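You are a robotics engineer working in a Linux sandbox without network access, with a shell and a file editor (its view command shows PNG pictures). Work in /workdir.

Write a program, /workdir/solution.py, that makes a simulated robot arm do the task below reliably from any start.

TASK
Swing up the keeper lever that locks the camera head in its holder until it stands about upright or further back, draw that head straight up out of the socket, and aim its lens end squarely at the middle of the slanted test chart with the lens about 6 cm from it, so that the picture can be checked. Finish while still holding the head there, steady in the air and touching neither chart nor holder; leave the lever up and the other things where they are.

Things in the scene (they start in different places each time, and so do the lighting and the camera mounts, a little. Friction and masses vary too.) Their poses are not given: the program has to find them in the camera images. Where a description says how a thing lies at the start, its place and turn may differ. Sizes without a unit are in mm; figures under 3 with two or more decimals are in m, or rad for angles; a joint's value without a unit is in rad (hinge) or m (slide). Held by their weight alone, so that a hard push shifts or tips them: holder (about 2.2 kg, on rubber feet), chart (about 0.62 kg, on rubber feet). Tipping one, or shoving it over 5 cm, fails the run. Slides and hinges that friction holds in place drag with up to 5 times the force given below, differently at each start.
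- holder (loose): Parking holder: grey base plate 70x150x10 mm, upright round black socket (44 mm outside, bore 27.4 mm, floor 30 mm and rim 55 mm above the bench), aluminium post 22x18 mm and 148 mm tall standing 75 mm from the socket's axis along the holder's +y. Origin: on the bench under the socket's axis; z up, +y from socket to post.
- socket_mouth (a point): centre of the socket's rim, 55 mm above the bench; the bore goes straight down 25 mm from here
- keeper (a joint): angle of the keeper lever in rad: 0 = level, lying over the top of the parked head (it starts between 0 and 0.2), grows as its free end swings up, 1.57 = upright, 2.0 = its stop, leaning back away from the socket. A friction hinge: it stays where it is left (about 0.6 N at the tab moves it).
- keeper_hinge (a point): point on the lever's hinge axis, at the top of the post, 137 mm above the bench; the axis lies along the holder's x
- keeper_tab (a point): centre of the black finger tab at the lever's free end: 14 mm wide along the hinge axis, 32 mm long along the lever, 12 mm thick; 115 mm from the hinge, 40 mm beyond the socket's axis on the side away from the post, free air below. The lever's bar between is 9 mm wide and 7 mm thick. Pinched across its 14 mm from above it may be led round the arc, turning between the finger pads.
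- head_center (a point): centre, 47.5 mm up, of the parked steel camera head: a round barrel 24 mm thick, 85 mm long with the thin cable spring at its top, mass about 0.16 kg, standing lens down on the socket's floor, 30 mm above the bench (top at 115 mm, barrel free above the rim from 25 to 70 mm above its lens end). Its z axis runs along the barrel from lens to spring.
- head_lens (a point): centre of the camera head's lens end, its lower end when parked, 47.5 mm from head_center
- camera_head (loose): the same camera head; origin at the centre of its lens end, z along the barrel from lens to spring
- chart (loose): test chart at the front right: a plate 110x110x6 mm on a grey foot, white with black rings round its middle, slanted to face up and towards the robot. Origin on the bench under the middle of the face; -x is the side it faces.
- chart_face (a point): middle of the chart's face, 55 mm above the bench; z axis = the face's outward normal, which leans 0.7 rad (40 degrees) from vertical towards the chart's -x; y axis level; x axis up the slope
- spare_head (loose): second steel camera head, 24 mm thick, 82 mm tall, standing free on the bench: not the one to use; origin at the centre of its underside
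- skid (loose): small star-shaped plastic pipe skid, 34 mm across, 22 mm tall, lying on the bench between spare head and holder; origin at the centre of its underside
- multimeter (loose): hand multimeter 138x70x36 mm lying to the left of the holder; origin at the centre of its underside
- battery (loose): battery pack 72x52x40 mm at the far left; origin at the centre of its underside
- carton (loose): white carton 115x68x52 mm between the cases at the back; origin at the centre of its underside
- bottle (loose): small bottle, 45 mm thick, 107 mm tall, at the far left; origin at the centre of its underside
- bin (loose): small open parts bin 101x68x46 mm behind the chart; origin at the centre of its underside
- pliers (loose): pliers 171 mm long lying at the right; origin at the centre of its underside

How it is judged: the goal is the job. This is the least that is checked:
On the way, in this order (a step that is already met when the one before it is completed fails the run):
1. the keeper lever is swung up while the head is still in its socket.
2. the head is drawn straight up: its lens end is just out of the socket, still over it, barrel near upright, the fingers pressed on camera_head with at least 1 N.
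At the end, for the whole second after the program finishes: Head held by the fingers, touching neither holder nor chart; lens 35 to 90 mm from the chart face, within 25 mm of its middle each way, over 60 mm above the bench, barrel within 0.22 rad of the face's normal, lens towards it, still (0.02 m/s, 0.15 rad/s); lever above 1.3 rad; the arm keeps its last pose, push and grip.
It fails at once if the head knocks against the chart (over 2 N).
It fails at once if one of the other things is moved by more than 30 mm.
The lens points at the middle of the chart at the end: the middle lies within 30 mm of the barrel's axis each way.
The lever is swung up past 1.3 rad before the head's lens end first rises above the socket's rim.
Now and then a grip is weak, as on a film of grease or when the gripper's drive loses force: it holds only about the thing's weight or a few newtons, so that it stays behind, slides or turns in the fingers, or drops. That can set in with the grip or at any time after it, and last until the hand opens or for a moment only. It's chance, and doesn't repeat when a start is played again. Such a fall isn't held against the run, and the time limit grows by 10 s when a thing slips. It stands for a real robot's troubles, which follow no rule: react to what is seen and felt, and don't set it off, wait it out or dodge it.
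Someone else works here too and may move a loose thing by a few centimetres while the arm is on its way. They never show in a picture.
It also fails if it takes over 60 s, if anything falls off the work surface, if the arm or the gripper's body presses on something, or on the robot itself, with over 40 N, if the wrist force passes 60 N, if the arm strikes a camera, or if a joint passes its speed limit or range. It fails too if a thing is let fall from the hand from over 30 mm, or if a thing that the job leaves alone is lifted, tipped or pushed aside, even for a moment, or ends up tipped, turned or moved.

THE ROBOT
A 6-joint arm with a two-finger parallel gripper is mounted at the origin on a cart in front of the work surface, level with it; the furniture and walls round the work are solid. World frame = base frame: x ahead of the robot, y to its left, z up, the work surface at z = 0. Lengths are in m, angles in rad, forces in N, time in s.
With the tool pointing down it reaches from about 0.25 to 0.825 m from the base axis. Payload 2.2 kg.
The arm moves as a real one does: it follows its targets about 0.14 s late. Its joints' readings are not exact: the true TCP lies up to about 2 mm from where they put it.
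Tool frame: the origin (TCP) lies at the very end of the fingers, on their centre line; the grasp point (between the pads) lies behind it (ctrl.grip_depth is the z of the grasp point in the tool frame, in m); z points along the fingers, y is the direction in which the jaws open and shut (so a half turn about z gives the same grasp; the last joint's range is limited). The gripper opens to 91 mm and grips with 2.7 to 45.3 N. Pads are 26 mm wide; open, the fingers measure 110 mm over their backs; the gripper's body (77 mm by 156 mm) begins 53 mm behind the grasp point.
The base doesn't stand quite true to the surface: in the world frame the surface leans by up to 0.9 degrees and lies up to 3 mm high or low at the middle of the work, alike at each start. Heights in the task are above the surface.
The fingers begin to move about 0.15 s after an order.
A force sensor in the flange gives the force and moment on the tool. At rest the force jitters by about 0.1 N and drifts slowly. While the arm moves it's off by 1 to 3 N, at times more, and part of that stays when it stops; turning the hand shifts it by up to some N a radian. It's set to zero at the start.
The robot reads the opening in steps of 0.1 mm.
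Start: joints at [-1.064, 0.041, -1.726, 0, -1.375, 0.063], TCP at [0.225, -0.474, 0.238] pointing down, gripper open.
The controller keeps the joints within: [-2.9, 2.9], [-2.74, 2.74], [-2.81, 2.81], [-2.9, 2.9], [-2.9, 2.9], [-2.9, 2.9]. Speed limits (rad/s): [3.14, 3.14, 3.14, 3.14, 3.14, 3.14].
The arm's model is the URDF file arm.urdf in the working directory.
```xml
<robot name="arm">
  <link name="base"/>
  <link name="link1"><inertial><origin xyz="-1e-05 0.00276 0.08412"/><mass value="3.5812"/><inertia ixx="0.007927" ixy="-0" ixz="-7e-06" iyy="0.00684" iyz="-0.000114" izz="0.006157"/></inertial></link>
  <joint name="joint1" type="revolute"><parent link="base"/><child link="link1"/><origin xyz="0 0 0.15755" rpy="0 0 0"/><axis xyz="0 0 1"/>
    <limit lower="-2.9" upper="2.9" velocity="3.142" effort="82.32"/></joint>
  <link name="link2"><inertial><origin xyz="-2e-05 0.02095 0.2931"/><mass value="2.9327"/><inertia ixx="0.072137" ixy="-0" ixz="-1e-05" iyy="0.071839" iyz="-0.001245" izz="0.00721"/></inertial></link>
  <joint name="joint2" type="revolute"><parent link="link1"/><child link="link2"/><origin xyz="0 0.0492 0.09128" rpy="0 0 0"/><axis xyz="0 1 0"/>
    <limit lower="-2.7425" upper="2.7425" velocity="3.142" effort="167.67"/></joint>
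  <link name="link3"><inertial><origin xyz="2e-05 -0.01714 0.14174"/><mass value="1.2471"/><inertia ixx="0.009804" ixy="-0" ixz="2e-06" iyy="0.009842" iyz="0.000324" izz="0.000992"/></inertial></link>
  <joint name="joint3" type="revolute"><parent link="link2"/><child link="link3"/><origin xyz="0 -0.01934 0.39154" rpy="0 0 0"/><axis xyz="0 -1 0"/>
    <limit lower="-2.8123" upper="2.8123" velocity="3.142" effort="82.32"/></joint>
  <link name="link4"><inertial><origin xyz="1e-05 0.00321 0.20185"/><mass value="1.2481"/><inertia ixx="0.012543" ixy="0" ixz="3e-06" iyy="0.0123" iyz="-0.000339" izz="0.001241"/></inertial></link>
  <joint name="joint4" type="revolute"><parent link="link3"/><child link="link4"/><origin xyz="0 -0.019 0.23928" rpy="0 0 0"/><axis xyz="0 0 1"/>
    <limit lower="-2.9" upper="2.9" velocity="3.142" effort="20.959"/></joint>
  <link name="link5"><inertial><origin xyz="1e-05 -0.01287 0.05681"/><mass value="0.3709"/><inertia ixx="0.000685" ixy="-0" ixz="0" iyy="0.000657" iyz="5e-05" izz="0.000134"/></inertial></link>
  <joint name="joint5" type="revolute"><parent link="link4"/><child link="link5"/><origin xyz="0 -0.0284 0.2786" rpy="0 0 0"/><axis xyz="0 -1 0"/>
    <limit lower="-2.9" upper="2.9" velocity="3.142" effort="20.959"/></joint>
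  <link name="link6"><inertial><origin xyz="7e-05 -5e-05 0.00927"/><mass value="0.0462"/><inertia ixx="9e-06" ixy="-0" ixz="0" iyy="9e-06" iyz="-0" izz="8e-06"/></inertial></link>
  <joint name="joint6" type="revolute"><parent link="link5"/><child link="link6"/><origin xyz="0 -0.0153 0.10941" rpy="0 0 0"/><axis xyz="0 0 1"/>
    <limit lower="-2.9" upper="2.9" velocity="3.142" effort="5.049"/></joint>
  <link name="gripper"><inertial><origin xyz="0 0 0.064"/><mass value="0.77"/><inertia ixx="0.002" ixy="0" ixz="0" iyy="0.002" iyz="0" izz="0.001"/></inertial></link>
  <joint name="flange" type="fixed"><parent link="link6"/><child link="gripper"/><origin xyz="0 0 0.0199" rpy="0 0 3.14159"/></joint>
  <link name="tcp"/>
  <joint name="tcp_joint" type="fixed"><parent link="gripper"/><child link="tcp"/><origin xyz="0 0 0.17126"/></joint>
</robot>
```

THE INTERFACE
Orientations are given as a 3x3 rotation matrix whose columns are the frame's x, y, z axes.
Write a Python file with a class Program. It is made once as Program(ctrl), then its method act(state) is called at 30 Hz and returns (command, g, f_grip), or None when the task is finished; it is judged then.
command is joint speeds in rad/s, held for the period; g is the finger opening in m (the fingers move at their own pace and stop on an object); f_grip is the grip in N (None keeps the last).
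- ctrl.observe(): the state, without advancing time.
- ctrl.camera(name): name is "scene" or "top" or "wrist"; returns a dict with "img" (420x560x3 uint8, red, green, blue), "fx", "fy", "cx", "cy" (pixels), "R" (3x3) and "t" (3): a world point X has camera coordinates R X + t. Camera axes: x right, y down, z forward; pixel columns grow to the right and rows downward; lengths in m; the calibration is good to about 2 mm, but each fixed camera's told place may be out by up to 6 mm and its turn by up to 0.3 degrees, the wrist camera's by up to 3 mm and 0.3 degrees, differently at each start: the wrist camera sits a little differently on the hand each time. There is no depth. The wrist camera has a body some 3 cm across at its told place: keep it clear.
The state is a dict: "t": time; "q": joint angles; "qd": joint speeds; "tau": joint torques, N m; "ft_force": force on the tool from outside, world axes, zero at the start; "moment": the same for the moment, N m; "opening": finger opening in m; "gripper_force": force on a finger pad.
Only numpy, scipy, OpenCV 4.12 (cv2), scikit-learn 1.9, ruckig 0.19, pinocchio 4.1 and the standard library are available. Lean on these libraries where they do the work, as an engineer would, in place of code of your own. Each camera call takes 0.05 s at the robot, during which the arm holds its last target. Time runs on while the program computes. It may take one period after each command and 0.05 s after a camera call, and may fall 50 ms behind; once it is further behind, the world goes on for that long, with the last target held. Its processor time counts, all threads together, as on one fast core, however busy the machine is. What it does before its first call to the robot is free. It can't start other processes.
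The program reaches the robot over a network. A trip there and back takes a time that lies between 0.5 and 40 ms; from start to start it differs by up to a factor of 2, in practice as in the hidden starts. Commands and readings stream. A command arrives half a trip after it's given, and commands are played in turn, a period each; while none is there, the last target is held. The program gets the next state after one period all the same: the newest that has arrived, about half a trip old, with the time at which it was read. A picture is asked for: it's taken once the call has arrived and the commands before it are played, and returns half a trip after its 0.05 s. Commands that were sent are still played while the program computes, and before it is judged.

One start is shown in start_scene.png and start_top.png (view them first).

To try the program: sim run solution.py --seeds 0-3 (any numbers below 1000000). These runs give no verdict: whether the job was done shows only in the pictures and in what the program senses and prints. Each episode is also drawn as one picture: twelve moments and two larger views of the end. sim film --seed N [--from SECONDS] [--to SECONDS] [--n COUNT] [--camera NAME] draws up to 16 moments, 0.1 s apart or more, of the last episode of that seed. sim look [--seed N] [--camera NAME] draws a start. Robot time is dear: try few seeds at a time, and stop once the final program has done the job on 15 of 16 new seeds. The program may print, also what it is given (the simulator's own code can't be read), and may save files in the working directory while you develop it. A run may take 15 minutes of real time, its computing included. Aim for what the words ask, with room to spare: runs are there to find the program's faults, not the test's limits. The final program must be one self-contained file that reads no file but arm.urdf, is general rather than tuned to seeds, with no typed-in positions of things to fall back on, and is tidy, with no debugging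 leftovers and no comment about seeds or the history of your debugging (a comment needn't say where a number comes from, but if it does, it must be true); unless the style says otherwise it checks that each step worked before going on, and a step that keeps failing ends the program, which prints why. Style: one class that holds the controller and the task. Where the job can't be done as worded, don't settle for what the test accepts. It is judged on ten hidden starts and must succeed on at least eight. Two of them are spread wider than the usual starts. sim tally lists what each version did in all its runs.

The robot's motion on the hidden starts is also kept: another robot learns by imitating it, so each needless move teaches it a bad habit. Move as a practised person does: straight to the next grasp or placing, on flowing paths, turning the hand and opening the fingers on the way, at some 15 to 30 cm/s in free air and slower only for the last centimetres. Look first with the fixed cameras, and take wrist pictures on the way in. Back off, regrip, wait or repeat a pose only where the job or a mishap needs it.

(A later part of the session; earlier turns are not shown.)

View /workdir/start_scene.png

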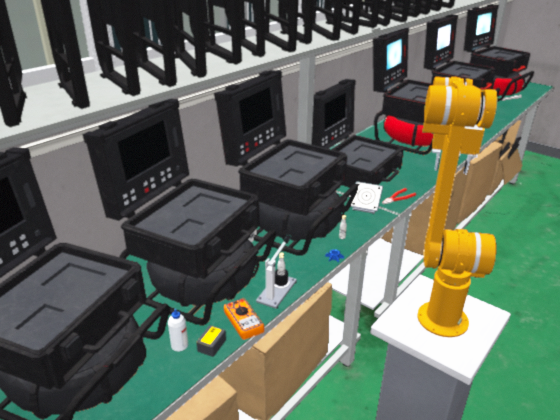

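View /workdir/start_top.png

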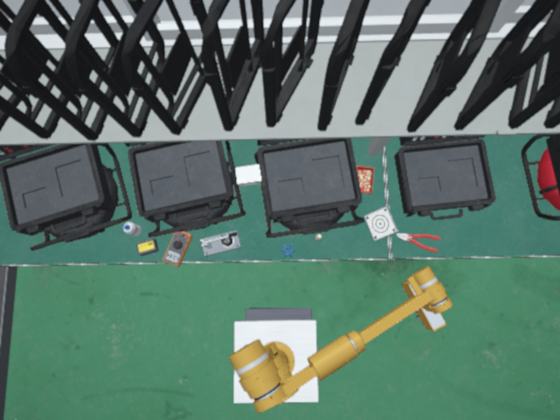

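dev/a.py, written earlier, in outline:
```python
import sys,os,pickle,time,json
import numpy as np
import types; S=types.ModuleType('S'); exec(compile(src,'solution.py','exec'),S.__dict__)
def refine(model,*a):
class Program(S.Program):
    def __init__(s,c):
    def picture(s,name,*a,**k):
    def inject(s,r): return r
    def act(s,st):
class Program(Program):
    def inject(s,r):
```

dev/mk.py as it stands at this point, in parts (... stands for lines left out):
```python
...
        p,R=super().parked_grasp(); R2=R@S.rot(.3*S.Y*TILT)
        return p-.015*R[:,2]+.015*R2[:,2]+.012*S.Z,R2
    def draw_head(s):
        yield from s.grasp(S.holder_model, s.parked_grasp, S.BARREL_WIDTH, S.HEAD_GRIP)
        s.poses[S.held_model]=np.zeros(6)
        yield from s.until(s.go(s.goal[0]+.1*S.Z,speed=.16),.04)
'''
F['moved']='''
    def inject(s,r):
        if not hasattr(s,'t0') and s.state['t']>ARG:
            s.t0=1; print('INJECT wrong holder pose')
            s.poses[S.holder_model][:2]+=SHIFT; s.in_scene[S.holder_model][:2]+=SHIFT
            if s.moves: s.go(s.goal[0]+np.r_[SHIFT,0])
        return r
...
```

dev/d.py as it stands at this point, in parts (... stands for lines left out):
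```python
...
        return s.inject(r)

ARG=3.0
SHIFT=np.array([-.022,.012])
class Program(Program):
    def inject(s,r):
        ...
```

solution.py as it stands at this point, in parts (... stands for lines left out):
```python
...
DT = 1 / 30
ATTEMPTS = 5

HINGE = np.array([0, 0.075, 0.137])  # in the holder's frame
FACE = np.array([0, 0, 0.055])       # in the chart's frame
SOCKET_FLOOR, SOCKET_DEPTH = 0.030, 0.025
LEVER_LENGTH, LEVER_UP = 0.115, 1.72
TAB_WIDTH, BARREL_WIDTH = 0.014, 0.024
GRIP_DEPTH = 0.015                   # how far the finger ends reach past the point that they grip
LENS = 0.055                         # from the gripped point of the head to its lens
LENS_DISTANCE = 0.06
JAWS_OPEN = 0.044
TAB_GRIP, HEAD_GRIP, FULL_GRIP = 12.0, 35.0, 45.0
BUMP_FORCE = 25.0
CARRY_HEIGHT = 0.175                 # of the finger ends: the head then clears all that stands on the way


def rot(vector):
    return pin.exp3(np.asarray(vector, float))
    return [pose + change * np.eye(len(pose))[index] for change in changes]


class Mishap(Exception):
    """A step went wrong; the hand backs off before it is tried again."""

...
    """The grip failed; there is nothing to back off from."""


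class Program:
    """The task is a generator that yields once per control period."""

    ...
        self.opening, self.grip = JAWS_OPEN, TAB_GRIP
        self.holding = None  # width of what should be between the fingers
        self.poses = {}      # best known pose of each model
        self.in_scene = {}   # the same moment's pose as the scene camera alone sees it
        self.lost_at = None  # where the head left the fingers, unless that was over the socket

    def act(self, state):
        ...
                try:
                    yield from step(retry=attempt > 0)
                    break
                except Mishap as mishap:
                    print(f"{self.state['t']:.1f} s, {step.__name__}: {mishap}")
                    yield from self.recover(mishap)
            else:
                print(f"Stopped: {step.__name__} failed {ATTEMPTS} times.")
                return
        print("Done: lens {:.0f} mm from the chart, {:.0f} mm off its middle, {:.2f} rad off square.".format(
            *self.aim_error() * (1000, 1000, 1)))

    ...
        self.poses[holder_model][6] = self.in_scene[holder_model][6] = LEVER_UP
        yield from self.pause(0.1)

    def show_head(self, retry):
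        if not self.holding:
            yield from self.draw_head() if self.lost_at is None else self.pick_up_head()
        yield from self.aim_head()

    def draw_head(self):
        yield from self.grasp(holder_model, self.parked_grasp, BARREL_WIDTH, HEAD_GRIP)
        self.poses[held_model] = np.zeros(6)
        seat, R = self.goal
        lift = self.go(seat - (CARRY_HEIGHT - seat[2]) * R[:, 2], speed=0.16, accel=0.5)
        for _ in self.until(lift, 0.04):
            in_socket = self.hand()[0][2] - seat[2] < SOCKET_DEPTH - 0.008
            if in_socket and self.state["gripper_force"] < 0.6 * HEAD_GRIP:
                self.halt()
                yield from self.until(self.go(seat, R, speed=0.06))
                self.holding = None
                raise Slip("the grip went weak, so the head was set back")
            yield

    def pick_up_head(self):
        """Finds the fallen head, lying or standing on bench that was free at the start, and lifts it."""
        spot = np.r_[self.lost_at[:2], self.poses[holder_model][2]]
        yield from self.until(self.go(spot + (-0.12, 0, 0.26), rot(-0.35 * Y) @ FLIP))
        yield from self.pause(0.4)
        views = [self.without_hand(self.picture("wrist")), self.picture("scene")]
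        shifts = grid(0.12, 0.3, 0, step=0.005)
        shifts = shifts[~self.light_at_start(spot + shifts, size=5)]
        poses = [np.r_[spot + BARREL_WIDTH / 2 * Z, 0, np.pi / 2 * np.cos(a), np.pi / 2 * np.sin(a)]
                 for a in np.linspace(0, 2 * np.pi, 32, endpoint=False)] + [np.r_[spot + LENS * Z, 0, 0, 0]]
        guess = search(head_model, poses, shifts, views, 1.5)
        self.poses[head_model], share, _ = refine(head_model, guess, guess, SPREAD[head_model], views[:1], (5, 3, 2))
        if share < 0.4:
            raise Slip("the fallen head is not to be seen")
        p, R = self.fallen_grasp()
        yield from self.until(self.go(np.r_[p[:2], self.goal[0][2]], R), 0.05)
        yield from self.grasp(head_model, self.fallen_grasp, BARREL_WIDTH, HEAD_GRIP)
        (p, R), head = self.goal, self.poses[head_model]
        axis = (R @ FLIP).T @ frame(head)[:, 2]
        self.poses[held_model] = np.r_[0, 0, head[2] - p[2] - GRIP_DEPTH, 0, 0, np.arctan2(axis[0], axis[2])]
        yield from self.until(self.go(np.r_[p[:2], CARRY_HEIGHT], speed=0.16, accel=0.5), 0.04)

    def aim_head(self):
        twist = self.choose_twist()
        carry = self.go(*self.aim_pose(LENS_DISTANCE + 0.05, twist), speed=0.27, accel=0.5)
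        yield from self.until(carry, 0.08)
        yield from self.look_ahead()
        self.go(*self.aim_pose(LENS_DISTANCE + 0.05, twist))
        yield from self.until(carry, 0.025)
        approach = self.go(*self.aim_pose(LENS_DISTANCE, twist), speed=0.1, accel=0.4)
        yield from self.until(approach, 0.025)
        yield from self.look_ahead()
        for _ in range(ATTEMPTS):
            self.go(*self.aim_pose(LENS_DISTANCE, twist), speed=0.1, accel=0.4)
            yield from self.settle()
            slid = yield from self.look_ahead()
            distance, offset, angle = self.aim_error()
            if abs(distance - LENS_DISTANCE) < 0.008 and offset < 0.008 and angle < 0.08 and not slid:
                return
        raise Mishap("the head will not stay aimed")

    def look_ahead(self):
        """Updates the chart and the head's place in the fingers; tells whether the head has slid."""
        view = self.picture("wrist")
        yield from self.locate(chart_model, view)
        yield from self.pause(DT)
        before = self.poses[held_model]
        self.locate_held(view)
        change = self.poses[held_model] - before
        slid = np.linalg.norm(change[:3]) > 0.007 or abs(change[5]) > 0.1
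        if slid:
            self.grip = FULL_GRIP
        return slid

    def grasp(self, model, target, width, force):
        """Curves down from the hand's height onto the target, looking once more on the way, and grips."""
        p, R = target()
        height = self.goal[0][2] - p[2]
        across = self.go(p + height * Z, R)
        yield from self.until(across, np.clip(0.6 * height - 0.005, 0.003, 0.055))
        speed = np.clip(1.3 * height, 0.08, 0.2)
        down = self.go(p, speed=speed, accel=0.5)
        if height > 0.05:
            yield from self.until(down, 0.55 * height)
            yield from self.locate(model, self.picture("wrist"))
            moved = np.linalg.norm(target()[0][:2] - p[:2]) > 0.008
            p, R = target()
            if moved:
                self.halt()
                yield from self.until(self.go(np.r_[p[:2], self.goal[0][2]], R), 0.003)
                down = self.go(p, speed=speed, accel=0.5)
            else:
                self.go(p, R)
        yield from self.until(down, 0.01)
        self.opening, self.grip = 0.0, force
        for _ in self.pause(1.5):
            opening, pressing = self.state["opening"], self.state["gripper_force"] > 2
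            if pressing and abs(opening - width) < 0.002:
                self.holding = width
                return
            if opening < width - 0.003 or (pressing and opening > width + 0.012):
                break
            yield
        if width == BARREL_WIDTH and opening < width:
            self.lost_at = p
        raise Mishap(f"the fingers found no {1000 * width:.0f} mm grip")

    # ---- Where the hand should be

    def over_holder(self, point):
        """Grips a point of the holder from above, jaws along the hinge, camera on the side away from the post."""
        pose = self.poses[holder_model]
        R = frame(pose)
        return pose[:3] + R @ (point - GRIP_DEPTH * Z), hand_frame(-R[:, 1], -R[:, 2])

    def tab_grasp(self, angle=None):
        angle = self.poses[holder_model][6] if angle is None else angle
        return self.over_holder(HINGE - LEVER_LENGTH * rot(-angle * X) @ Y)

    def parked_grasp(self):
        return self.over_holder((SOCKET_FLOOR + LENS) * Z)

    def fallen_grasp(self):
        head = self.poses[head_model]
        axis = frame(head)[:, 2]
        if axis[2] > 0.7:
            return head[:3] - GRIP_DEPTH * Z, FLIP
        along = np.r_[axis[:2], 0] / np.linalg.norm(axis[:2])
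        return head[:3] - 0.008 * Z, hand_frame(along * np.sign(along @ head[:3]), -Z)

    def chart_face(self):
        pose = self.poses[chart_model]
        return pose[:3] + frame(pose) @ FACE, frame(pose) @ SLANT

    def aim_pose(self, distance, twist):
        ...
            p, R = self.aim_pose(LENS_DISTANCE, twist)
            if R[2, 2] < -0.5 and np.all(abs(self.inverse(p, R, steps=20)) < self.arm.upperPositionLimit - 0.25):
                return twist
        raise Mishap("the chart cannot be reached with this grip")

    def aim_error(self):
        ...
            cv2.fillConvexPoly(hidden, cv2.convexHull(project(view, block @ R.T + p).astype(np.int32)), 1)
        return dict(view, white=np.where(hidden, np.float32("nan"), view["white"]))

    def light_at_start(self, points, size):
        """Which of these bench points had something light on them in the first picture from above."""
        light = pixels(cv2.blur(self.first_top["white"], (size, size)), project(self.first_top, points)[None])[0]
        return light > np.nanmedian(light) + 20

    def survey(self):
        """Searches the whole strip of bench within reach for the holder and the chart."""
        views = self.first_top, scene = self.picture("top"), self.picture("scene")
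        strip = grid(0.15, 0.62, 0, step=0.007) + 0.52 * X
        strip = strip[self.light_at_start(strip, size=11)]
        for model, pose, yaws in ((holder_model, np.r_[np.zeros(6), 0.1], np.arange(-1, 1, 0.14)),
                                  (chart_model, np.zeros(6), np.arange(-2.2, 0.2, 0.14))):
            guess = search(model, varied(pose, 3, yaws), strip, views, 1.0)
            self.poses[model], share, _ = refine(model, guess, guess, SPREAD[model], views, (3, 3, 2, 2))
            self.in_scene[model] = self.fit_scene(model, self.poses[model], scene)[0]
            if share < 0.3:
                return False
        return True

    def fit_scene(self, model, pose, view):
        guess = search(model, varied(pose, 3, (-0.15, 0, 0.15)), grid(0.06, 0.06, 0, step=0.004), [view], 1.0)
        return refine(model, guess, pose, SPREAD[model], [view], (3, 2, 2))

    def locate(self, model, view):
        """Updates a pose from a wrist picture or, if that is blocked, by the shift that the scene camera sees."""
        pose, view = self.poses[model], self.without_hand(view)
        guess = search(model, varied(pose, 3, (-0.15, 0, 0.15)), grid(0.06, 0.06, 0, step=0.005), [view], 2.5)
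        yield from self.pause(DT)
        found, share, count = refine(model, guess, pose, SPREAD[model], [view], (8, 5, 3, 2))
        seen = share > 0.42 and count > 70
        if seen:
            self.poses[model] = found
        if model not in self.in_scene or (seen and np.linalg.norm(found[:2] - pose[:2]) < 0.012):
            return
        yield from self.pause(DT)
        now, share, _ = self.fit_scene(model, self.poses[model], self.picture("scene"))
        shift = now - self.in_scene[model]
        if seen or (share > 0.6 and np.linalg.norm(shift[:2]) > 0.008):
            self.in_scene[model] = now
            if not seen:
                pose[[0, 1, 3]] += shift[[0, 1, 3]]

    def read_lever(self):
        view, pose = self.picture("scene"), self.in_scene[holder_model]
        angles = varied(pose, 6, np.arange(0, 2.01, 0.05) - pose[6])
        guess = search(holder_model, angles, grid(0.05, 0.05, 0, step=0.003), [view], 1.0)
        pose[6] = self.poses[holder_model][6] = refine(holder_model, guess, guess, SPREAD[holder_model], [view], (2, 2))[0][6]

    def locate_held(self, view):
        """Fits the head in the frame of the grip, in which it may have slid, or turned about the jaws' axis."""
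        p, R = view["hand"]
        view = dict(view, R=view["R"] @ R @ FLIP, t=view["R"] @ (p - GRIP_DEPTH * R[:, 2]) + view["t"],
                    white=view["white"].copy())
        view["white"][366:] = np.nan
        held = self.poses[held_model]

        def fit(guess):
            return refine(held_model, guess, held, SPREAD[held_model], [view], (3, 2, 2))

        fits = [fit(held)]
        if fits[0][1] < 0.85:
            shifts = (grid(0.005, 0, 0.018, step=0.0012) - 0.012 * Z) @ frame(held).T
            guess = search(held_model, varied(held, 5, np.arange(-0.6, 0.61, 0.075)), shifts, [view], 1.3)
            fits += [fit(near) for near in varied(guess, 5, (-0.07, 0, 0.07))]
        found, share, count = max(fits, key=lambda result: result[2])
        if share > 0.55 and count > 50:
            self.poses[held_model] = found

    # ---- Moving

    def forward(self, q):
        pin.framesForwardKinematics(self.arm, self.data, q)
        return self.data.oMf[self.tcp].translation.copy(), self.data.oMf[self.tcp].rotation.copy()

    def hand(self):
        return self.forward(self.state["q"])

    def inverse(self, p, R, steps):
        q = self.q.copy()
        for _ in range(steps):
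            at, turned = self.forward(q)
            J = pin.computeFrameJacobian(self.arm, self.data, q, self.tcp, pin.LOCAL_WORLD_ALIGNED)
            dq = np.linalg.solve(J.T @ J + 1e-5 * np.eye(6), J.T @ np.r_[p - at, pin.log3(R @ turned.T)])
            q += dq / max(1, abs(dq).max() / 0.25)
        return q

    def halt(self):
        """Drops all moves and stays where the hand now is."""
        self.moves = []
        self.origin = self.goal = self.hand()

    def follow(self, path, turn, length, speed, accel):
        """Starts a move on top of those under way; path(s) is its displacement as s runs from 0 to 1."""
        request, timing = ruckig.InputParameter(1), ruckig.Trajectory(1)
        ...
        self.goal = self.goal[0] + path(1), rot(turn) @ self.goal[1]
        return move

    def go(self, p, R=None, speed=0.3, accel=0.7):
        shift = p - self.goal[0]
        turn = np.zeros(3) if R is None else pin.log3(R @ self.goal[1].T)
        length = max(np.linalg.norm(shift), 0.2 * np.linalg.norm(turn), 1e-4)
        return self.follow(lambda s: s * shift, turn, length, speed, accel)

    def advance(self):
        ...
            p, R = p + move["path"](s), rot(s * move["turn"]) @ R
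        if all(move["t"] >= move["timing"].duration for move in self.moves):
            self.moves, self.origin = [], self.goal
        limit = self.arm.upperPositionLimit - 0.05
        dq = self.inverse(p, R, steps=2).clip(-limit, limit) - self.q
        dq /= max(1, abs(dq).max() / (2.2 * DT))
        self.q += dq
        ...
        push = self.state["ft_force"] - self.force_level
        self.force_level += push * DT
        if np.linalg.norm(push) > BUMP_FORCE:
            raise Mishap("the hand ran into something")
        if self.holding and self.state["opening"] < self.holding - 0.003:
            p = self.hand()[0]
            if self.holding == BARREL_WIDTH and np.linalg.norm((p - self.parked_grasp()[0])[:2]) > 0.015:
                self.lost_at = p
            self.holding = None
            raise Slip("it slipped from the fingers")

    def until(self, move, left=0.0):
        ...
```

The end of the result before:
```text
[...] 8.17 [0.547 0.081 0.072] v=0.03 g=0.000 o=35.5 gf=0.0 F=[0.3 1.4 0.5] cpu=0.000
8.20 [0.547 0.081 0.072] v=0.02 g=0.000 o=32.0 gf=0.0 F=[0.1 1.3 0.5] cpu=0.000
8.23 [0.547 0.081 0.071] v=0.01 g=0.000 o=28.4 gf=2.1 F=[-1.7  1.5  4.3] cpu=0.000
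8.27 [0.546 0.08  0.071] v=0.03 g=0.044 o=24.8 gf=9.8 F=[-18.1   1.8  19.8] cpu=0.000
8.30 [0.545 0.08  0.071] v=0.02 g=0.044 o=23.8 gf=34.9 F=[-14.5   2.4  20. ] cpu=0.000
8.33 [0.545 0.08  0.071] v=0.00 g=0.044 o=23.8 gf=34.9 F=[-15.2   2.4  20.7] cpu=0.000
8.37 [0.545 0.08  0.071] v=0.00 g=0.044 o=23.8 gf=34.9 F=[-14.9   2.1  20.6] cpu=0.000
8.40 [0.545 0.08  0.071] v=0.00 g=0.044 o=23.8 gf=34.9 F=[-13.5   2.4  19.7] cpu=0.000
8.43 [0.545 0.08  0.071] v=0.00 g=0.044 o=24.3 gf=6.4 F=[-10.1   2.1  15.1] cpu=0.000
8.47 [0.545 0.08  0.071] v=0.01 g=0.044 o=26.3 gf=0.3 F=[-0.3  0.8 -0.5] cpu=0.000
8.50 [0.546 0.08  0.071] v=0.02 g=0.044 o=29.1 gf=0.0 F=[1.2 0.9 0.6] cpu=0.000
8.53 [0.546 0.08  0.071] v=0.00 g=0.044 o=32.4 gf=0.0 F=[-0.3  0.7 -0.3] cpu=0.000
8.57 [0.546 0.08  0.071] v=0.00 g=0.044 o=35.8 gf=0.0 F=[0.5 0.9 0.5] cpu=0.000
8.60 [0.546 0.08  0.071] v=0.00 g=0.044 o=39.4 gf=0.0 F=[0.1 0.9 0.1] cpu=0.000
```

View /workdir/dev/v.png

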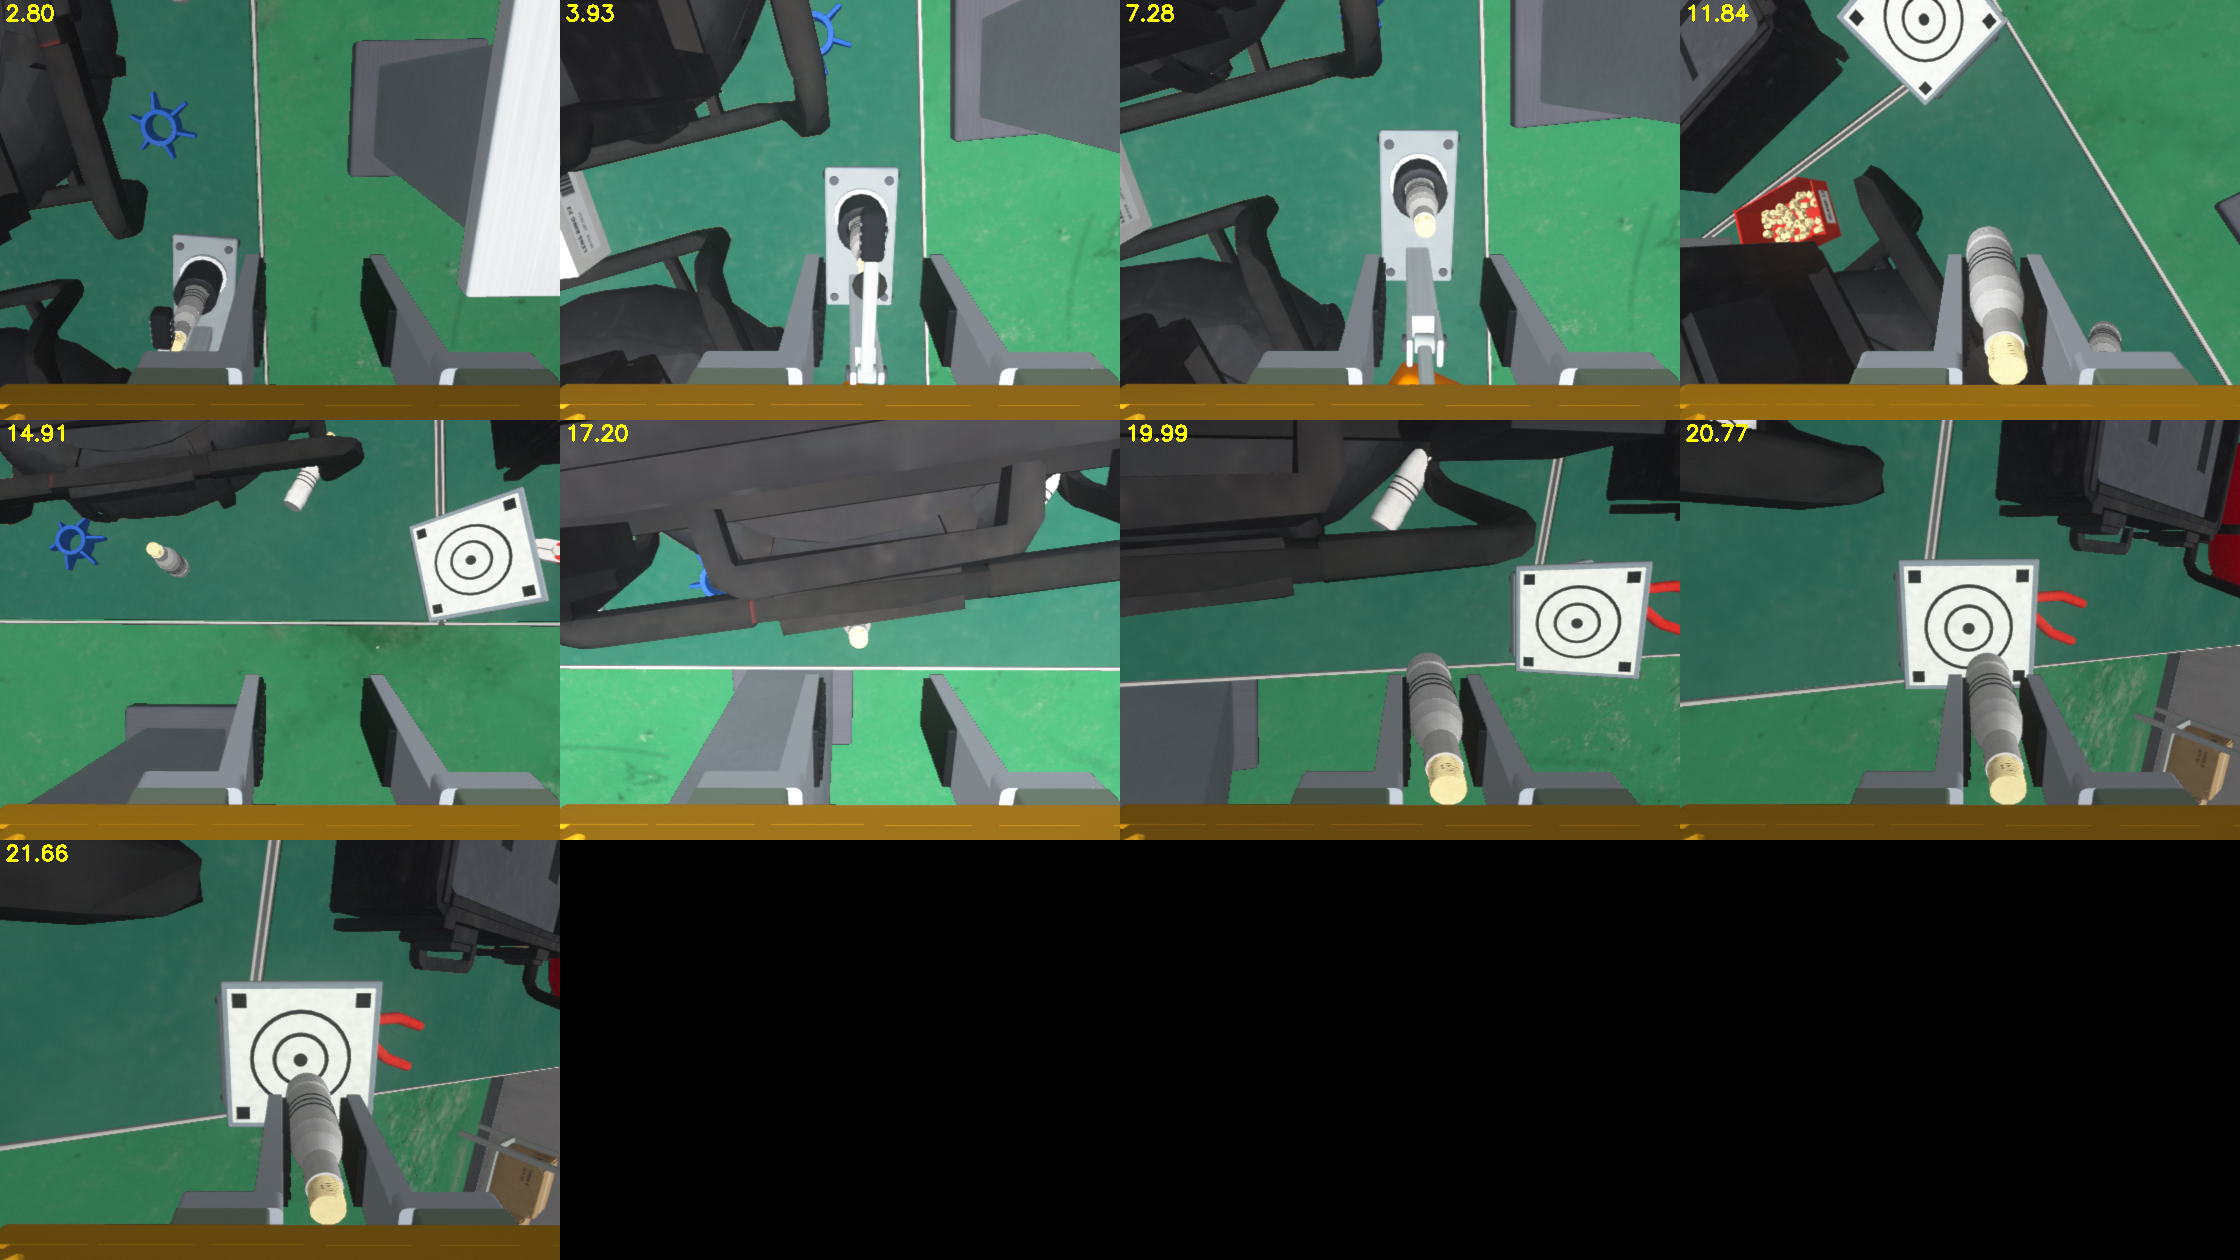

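```bash
cd /workdir; python3 - <<'E'
s=open('solution.py').read()
def rep(a,b,n=1):
    global s
    assert s.count(a)>=1,a
    s=s.replace(a,b)
def between(a,b,new):
    global s
    i=s.index(a);j=s.index(b,i);s=s[:i]+new+s[j:]
between('HINGE = ','\n\ndef rot(','''HINGE = np.array([0, 0.075, 0.137])  # in the holder's frame
FACE = np.array([0, 0, 0.055])       # in the chart's frame
SOCKET_FLOOR, SOCKET_DEPTH = 0.030, 0.025
TAB_WIDTH, BARREL_WIDTH = 0.014, 0.024
TAB_RADIUS, LEVER_UP = 0.113, 1.72   # where the lever is pinched, and how far it is swung
TAB_DEPTH, GRIP_DEPTH = 0.012, 0.015  # how far the finger ends reach past the gripped point of tab and head
LENS = 0.055                         # from the gripped point of the head to its lens
LENS_DISTANCE = 0.06
CARRY_HEIGHT, CARRY_LANE = 0.195, 0.45  # z and x of a way over the loose things and in front of the cases
JAWS_OPEN = 0.044
TAB_GRIP, HEAD_GRIP, FULL_GRIP = 12.0, 30.0, 45.0
BUMP_FORCE, WEDGE_FORCE = 25.0, 15.0
SIDE_STIFFNESS = 5000.0              # N/m, of the hand against the parked head
''')
between('class Mishap(','class Program:','')
rep('''        self.in_scene = {}   # the same moment's pose as the scene camera alone sees it
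''','')
rep('''                except Mishap as mishap:
                    print(f"{self.state['t']:.1f} s, {step.__name__}: {mishap}")
                    yield from self.recover(mishap)
''','''                except RuntimeError as mishap:
                    print(f"{self.state['t']:.1f} s, {step.__name__}: {mishap}")
                    yield from self.recover()
''')
between('        print("Done: lens','    def show_head','''        distance, offset, angle = self.aim_error()
        print(f"Done: lens {1000 * distance:.0f} mm from the chart, {1000 * offset:.0f} mm off its middle, "
              f"{angle:.2f} rad off square" + ("." if self.chart_in_view else ", going by where it was last seen."))

    def mishap(self, reason, back_off=True):
        """The error that makes the current step start again."""
        self.back_off = back_off
        return RuntimeError(reason)

    def recover(self):
        self.halt()
        if self.holding != BARREL_WIDTH:
            self.holding, self.opening = None, JAWS_OPEN
            for _ in range(round(1 / DT)):
                if self.state["opening"] > JAWS_OPEN - 0.008:
                    break
                yield
        if self.back_off:
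            p, R = self.goal
            self.go(p - 0.07 * R[:, 2], speed=0.15)
            while self.moves:
                yield

    def raise_lever(self, retry):
        if retry:
            self.read_lever()
            if self.poses[holder_model][6] > 1.55:
                return
        else:
            # Curving in from the robot's side gives the wrist camera a view past the cases.
            tab, R = self.tab_grasp()
            travel = self.go(tab + (-0.09, 0, 0.09), R)
            yield from self.until(travel, 0.05)
            self.go(tab + 0.09 * Z)
            yield from self.until(travel, 0.015)
            yield from self.look_at_holder()
        yield from self.grasp(self.tab_grasp, self.look_at_holder, TAB_WIDTH, TAB_GRIP, speed=0.13)
        start, tab = self.poses[holder_model][6], self.tab_grasp()[0]
        arc = self.follow(lambda s: self.tab_grasp(start + s * (LEVER_UP - start))[0] - tab,
                          np.zeros(3), TAB_RADIUS * abs(LEVER_UP - start), speed=0.2, accel=0.6)
        yield from self.until(arc, 0.001)
        self.holding, self.opening = None, JAWS_OPEN
        self.poses[holder_model][6] = self.holder_in_scene[6] = LEVER_UP
        yield from self.pause(0.1)

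''')
between('    def show_head','    # ---- Where the hand','''    def show_head(self, retry):
        if not self.holding:
            yield from self.draw_head() if self.lost_at is None else self.pick_up_head()
        yield from self.aim_head()

    def draw_head(self):
        yield from self.grasp(self.parked_grasp, self.look_at_holder, BARREL_WIDTH, HEAD_GRIP, speed=0.2)
        self.poses[held_model] = np.zeros(6)
        seat, R = self.goal
        lift = self.go(seat - (CARRY_HEIGHT - seat[2]) * R[:, 2], speed=0.18, accel=0.5)
        for _ in self.until(lift, 0.04):
            in_socket = self.hand()[0][2] - seat[2] < SOCKET_DEPTH - 0.008
            if in_socket and self.state["gripper_force"] < 0.6 * HEAD_GRIP:
                self.halt()
                yield from self.until(self.go(seat, R, speed=0.06))
                self.holding = None
                raise self.mishap("the grip went weak, so the head was set back", back_off=False)
            yield

    def pick_up_head(self):
        spot = np.r_[self.lost_at[:2], self.poses[holder_model][2]]
        self.go(spot + (-0.12, 0, 0.26), rot(-0.35 * Y) @ FLIP)
        yield from self.settle()
        view = self.picture("wrist")
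        yield from self.locate(chart_model, view)
        if not self.find_fallen(spot, view):
            raise self.mishap("the fallen head is not to be seen", back_off=False)
        yield from self.grasp(self.fallen_grasp, lambda: self.locate(head_model, self.picture("wrist")),
                              BARREL_WIDTH, HEAD_GRIP, speed=0.15)
        (p, R), head = self.goal, self.poses[head_model]
        axis = (R @ FLIP).T @ frame(head)[:, 2]
        self.poses[held_model] = np.r_[0, 0, head[2] - p[2] - GRIP_DEPTH, 0, 0, np.arctan2(axis[0], axis[2])]

    def aim_head(self):
        if self.goal[0][2] < CARRY_HEIGHT - 0.02:
            yield from self.until(self.go(np.r_[self.goal[0][:2], CARRY_HEIGHT], speed=0.18, accel=0.5), 0.04)
        twist = self.choose_twist()

        def standing_off():
            p, R = self.aim_pose(LENS_DISTANCE + 0.04, twist)
            return p + 0.02 * Z, R

        p, R = standing_off()
        bow = min(0, CARRY_LANE - (p[0] + self.goal[0][0]) / 2) * X
        carry = self.go(p, R, speed=0.27, accel=0.5, bow=bow)
        yield from self.until(carry, 0.075)
        yield from self.look_ahead()
        self.go(*standing_off())
        yield from self.until(carry, 0.025)
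        approach = self.go(*self.aim_pose(LENS_DISTANCE, twist), speed=0.11, accel=0.4)
        yield from self.until(approach, 0.025)
        yield from self.look_ahead()
        for _ in range(ATTEMPTS):
            self.go(*self.aim_pose(LENS_DISTANCE, twist), speed=0.11, accel=0.4)
            yield from self.settle()
            slid = yield from self.look_ahead()
            distance, offset, angle = self.aim_error()
            if abs(distance - LENS_DISTANCE) < 0.008 and offset < 0.008 and angle < 0.08 and not slid:
                return
        raise self.mishap("the head will not stay aimed")

    def grasp(self, target, look, width, force, speed):
        """Curves down from the hand's height onto the target, looking once more on the way, and grips."""
        p, R = target()
        height = self.goal[0][2] - p[2]
        self.go(p + height * Z, R)
        while np.linalg.norm((self.commanded - p)[:2]) > np.clip(0.6 * height - 0.005, 0.003, 0.055):
            yield from self.pause(DT)
        down = self.go(p, speed=speed, accel=0.5)
        if height > 0.05:
            yield from self.until(down, 0.55 * height)
            yield from look()
            moved = np.linalg.norm((target()[0] - p)[:2]) > 0.008
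            p, R = target()
            if moved:
                self.halt()
                yield from self.until(self.go(np.r_[p[:2], self.goal[0][2]], R), 0.003)
                down = self.go(p, speed=speed, accel=0.5)
            else:
                self.go(p, R)
        yield from self.until(down, 0.01)
        yield from self.close_on(width, force)

    def close_on(self, width, force):
        """Grips, checks the width, and gives way sideways if the thing is wedged off centre."""
        self.opening, self.grip = 0.0, force
        for _ in range(round(1.5 / DT)):
            yield
            opening, pressing = self.state["opening"], self.state["gripper_force"] > 2
            if opening < width - 0.003 or (pressing and not width + 0.002 < opening < width + 0.012):
                break
        if abs(opening - width) > 0.003:
            if width == BARREL_WIDTH and opening < width:
                self.lost_at = self.goal[0]
            raise self.mishap(f"the fingers found nothing {1000 * width:.0f} mm wide")
        self.holding = width
        yield
        push, (p, R) = self.state["ft_force"] - self.force_level, self.goal
        if np.linalg.norm(push) > WEDGE_FORCE:
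            self.go(p + R[:, 1] * (push @ R[:, 1]) / SIDE_STIFFNESS)
            self.force_level += push / 2

''')
between('    def over_holder','    def chart_face','''    def over_holder(self, point):
        """The hand upright at a point of the holder, jaws along the hinge, camera away from the post."""
        pose = self.poses[holder_model]
        R = frame(pose)
        return pose[:3] + R @ point, hand_frame(-R[:, 1], -R[:, 2])

    def tab_grasp(self, angle=None):
        angle = self.poses[holder_model][6] if angle is None else angle
        return self.over_holder(HINGE - TAB_RADIUS * rot(-angle * X) @ Y - TAB_DEPTH * Z)

    def parked_grasp(self):
        return self.over_holder((SOCKET_FLOOR + LENS - GRIP_DEPTH) * Z)

    def fallen_grasp(self):
        """From above; a lying head is taken with the camera over its lens if the last joint turns that far."""
        head = self.poses[head_model]
        axis = frame(head)[:, 2]
        if axis[2] > 0.7:
            return head[:3] - GRIP_DEPTH * Z, hand_frame(-Y, -Z)
        to_lens = -np.r_[axis[:2], 0] / np.linalg.norm(axis[:2])
        within_range = to_lens @ head[:3] > -0.8 * np.linalg.norm(head[:3])
        return head[:3] - 0.008 * Z, hand_frame(to_lens if within_range else -to_lens, -Z)

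''')
rep('raise Mishap("the chart cannot','raise self.mishap("the chart cannot')
rep('raise Mishap("the hand ran','raise self.mishap("the hand ran')
rep('raise Slip("it slipped from the fingers")','raise self.mishap("it slipped from the fingers", back_off=False)')
between('    def light_at_start','    def locate_held','''    def survey(self):
        """Searches the light patches on the whole strip of bench within reach for the holder and the chart."""
        views = top, self.first_scene = self.picture("top"), self.picture("scene")
        strip = grid(0.15, 0.62, 0, step=0.007) + 0.52 * X
        light = pixels(cv2.blur(top["white"], (11, 11)), project(top, strip)[None])[0]
        strip = strip[light > np.nanmedian(light) + 20]
        for model, pose, yaws in ((holder_model, np.r_[np.zeros(6), 0.1], np.arange(-1, 1, 0.14)),
                                  (chart_model, np.zeros(6), np.arange(-2.2, 0.2, 0.14))):
            guess = search(model, varied(pose, 3, yaws), strip, views, 1.0)
            self.poses[model], share, _ = refine(model, guess, guess, SPREAD[model], views, (3, 3, 2, 2))
            if share < 0.3:
                return False
        self.holder_in_scene = self.poses[holder_model]
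        self.holder_in_scene = self.fit_scene(self.first_scene)[0]
        return True

    def fit_scene(self, view):
        """The holder as the scene camera alone sees it: some millimetres out, but alike each time."""
        pose = self.holder_in_scene
        guess = search(holder_model, varied(pose, 3, (-0.15, 0, 0.15)), grid(0.06, 0.06, 0, step=0.004), [view], 1.0)
        return refine(holder_model, guess, pose, SPREAD[holder_model], [view], (3, 2, 2))

    def locate(self, model, view):
        """Updates a pose from a wrist picture; tells whether the thing was seen."""
        pose, view = self.poses[model], self.without_hand(view)
        guess = search(model, varied(pose, 3, (-0.15, 0, 0.15)), grid(0.065, 0.065, 0, step=0.005), [view], 2.5)
        yield from self.pause(DT)
        found, share, count = refine(model, guess, pose, SPREAD[model], [view], (8, 5, 3, 2))
        seen = share > 0.42 and count > 60
        if seen:
            self.poses[model] = found
        return seen

    def look_at_holder(self):
        """If the cases block the wrist camera, the scene camera tells whether the holder has been moved."""
        before = self.poses[holder_model]
        seen = yield from self.locate(holder_model, self.picture("wrist"))
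        if seen and np.linalg.norm((self.poses[holder_model] - before)[:2]) < 0.012:
            return
        yield from self.pause(DT)
        now, share, _ = self.fit_scene(self.picture("scene"))
        shift = now - self.holder_in_scene
        if share > 0.6 and np.linalg.norm(shift[:2]) > 0.008:
            self.holder_in_scene = now
            if not seen:
                self.poses[holder_model][[0, 1, 3]] += shift[[0, 1, 3]]

    def read_lever(self):
        view, pose = self.picture("scene"), self.holder_in_scene
        angles = varied(pose, 6, np.arange(0, 2.01, 0.05) - pose[6])
        guess = search(holder_model, angles, grid(0.045, 0.045, 0, step=0.003), [view], 1.0)
        found = refine(holder_model, guess, guess, SPREAD[holder_model], [view], (2, 2))[0]
        pose[6] = self.poses[holder_model][6] = found[6]

    def find_fallen(self, spot, wrist):
        """Looks for the head only where something light has appeared, which rules out the spare one."""
        views = wrist, scene = self.without_hand(wrist), self.picture("scene")
        shifts = grid(0.12, 0.3, 0, step=0.004)
        appeared = cv2.blur(scene["white"] - self.first_scene["white"], (3, 3))
        shifts = shifts[pixels(appeared, project(scene, spot + shifts + 0.015 * Z)[None])[0] > 30]
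        if not len(shifts):
            return False
        lying = [np.r_[spot + BARREL_WIDTH / 2 * Z, 0, np.pi / 2 * np.cos(a), np.pi / 2 * np.sin(a)]
                 for a in np.linspace(0, 2 * np.pi, 32, endpoint=False)]
        guess = search(head_model, lying + [np.r_[spot + LENS * Z, 0, 0, 0]], shifts, views, 1.5)
        self.poses[head_model], share, _ = refine(head_model, guess, guess, SPREAD[head_model], [wrist], (5, 3, 2))
        return share > 0.45

    def look_ahead(self):
        """Updates the chart and the head's place in the fingers; tells whether the head has slid."""
        view = self.picture("wrist")
        self.chart_in_view = yield from self.locate(chart_model, view)
        yield from self.pause(DT)
        before = self.poses[held_model]
        self.locate_held(view)
        change = self.poses[held_model] - before
        slid = np.linalg.norm(change[:3]) > 0.007 or abs(change[5]) > 0.1
        if slid:
            self.grip = FULL_GRIP
        return slid

''')
rep('''        self.origin = self.goal = self.hand()
''','''        self.origin = self.goal = self.hand()
        self.commanded = self.goal[0]
''')
rep('''    def go(self, p, R=None, speed=0.3, accel=0.7):
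''','''    def go(self, p, R=None, speed=0.3, accel=0.7, bow=0.0):
        """Starts a move from the present goal to a new one, bowed aside by the given vector halfway."""
''')
rep("lambda s: s * shift, turn","lambda s: s * shift + 4 * s * (1 - s) * bow, turn")
rep('''        limit = self.arm.upperPositionLimit - 0.05
''','''        self.commanded = p
        limit = self.arm.upperPositionLimit - 0.05
''')
open('solution.py','w').write(s)
s=open('dev/mk.py').read()
rep("s.grasp(S.holder_model, s.parked_grasp, S.BARREL_WIDTH, S.HEAD_GRIP)","s.grasp(s.parked_grasp, s.look_at_holder, S.BARREL_WIDTH, S.HEAD_GRIP,.2)")
rep("s.in_scene[S.holder_model][:2]","s.holder_in_scene[:2]")
rep("s.goal[0]+.1*S.Z","s.goal[0]+.11*S.Z")
open('dev/mk.py','w').write(s)
E
python3 dev/mk.py a drop ARG=-0.03; python3 dev/mk.py b drop ARG=-0.22;  python3 dev/mk.py c lever ARG=0.21 TILT=1; python3 dev/mk.py d moved ARG=3.0 'SHIFT=np.array([-.022,.012])'
sim run dev/a.py --seeds 6 | grep -v '  0.00 '; sim run dev/b.py --seeds 13| grep -v '  0.00 '; sim run dev/c.py --seeds 1| grep -v '  0.00 '; sim run dev/d.py --seeds 10| grep -v '  0.00 '
```

```text
seed 6: ran (21.18 s, 0.5 s of it while the program computed)
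  peaks (forces smoothed over 0.04 s; joint_speed as a share of its limit): {'wrist_N': 13.13, 'joint_speed': 0.67}
  printed:
      2.94 holder_model n=1 [ 0.4459  0.1116 -0.0003 -0.0758  0.0041  0.0066  0.1344] 0.80 163
      2.98 holder_model n=1 [ 0.4594  0.1068  0.0003 -0.0708  0.0005  0.0024  0.1529] 0.94 96
      3.81 holder_model n=1 [ 0.4445  0.1109  0.0003 -0.0783  0.0016  0.0052  0.1377] 0.89 290
      7.19 holder_model n=1 [ 0.4444  0.1099  0.0013 -0.0785  0.0045  0.0057  1.7199] 0.86 280
    8.5 s, show_head: the grip went weak, so the head was set back
    9.9 s, show_head: the grip went weak, so the head was set back
    11.1 s, show_head: the grip went weak, so the head was set back
    INJECT drop at [ 0.4488 -0.0303  0.1948]
    13.9 s, show_head: it slipped from the fingers
      16.48 chart_model n=1 [ 0.4696 -0.4601  0.0015 -1.4003  0.0001 -0.0003] 1.00 41
      16.48 head_model n=1 [ 0.4955 -0.245   0.0127 -0.      1.7028 -0.0013] 0.79 58
      18.75 head_model n=1 [ 0.495  -0.2441  0.0127 -0.      1.6193 -0.033 ] 0.37 37
    18.9 s, show_head: the hand ran into something
    Stopped: show_head failed 5 times.
    log 21 [-0.4   0.13 -1.7  -0.   -1.3  -1.97]
seed 6 drawn, picture: /workdir/pics/film_32_6.png
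1 run
seed 13: ran (23.02 s, 0.53 s of it while the program computed)
  peaks (forces smoothed over 0.04 s; joint_speed as a share of its limit): {'wrist_N': 16.81, 'joint_speed': 0.7}; upsets: ['chart was moved 32 mm at 10.6 s']
  printed:
      2.98 holder_model n=1 [ 0.4486  0.1229 -0.0022 -0.0969  0.0032  0.0073  0.1569] 0.85 165
      3.01 holder_model n=1 [ 0.4519  0.1095 -0.0024 -0.1039 -0.0011  0.0027  0.1709] 0.90 94
      3.88 holder_model n=1 [ 0.4467  0.1218 -0.0002 -0.0993  0.0002  0.0089  0.1541] 0.88 292
      7.20 holder_model n=1 [ 0.4465  0.1208  0.0013 -0.1012  0.0023  0.0096  1.7199] 0.88 281
    INJECT drop at [ 0.4551 -0.2262  0.1927]
      10.72 chart_model n=1 [ 0.4657 -0.4512 -0.0064 -1.3757 -0.0003  0.0001] 0.83 403
      10.75 held_model n=1 [-0.0033 -0.0005 -0.0046  0.     -0.003  -0.0152] 0.96 157
    10.9 s, show_head: it slipped from the fingers
      13.67 chart_model n=1 [ 0.45   -0.4787 -0.009  -1.3761 -0.0008  0.0005] 0.82 409
      13.67 head_model n=1 [ 0.5364 -0.3581  0.0132 -0.      1.0495  1.1972] 0.90 66
      15.67 head_model n=1 [ 0.5322 -0.3548  0.0129 -0.      0.9762  1.132 ] 0.72 69
      19.99 chart_model n=1 [ 0.385  -0.5437 -0.009  -1.5261 -0.0008  0.0005] 0.00 0
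      20.02 held_model n=1 [-0.0004 -0.0005 -0.0061  0.      0.0021  1.569 ] 0.82 182
      20.02 held_model n=1 [-0.0004 -0.0005 -0.0061  0.      0.0022  1.5703] 0.81 178
      20.02 held_model n=1 [ 0.0004 -0.0004 -0.0053  0.      0.0023  1.5898] 0.85 190
      20.02 held_model n=1 [ 0.0005 -0.0004 -0.0052  0.      0.0024  1.5937] 0.84 183
      20.81 chart_model n=1 [ 0.385  -0.5437 -0.009  -1.5261 -0.0008  0.0005] 0.00 0
      20.84 held_model n=1 [ 0.0004 -0.0004 -0.0053  0.      0.0042  1.5891] 0.87 194
      21.59 chart_model n=1 [ 0.385  -0.5437 -0.009  -1.5261 -0.0008  0.0005] 0.00 0
      21.62 held_model n=1 [-0.     -0.0005 -0.0058  0.      0.006   1.5846] 0.87 194
    Done: lens 60 mm from the chart, 1 mm off its middle, 0.00 rad off square, going by where it was last seen.
    log 22 [-1.    0.76 -1.21  0.66 -1.85 -2.65]
seed 13 drawn, picture: /workdir/pics/film_33_13.png
1 run
seed 1: stopped at 11.05 s: the arm or the gripper's body pressed on something with over 40 N (gripper body/arm wrist3 on keeper_c1) (11.05 s, 0.47 s of it while the program computed)
  peaks (forces smoothed over 0.04 s; joint_speed as a share of its limit): {'wrist_N': 43.12, 'joint_speed': 0.31}
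  printed:
      2.74 holder_model n=1 [ 0.5117  0.034   0.0002  0.0774 -0.0006  0.0043  0.1686] 0.67 199
      3.62 holder_model n=1 [ 0.5023 -0.0029  0.0009  0.0719 -0.0004 -0.0004  0.1763] 0.11 43
      3.66 holder_model n=1 [0.5121 0.0377 0.0034 0.0839 0.0001 0.0024 0.1525] 0.87 79
    INJECT lever slip 5.2417
      6.97 holder_model n=1 [0.5107 0.0332 0.0016 0.0777 0.0005 0.0077 1.72  ] 0.51 128
    7.0 s, show_head: the hand ran into something
      8.62 holder_model n=1 [0.5109 0.0332 0.0018 0.078  0.0006 0.0073 1.72  ] 0.53 134
    8.7 s, show_head: the hand ran into something
      10.27 holder_model n=1 [0.5111 0.0333 0.0015 0.0799 0.0004 0.0074 1.72  ] 0.47 118
seed 1 drawn, picture: /workdir/pics/film_34_1.png
1 run
seed 10: ran (13.82 s, 0.44 s of it while the program computed)
  peaks (forces smoothed over 0.04 s; joint_speed as a share of its limit): {'wrist_N': 12.38, 'joint_speed': 0.31}
  printed:
      2.92 holder_model n=1 [ 0.5441  0.0827 -0.001   0.0144  0.0025  0.0021  0.0567] 0.64 175
    INJECT wrong holder pose
      3.80 holder_model n=1 [ 0.5372  0.1574 -0.0009 -0.1987  0.0017  0.0017  0.0664] 0.17 27
      3.83 holder_model n=1 [0.5437 0.0807 0.0017 0.0205 0.0005 0.0006 0.0794] 0.79 78
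      7.28 holder_model n=1 [ 0.5427  0.0839 -0.0024  0.0186  0.0033  0.0038  1.72  ] 0.30 98
      7.31 holder_model n=1 [0.544  0.0804 0.0015 0.0252 0.0011 0.0007 1.6933] 0.81 79
      10.78 chart_model n=1 [ 0.5022 -0.4578 -0.0064 -1.2259 -0.0002  0.0014] 0.84 435
      10.81 held_model n=1 [-0.0009 -0.0003 -0.0017 -0.     -0.0021 -0.0071] 0.97 155
      11.60 chart_model n=1 [ 0.5023 -0.4544 -0.0055 -1.2269 -0.0005  0.0014] 0.80 366
      11.63 held_model n=1 [-0.001  -0.0004 -0.0018 -0.     -0.0035 -0.0079] 0.94 153
      12.38 chart_model n=1 [ 0.5019 -0.4538 -0.0042 -1.2267 -0.0005  0.002 ] 0.79 405
      12.42 held_model n=1 [-0.001  -0.0004 -0.0017 -0.     -0.0045 -0.0072] 0.96 152
    Done: lens 59 mm from the chart, 2 mm off its middle, 0.00 rad off square.
    log 23 [-0.44  0.07 -2.14 -0.93 -0.6   2.53]
seed 10 drawn, picture: /workdir/pics/film_35_10.png
1 run
```

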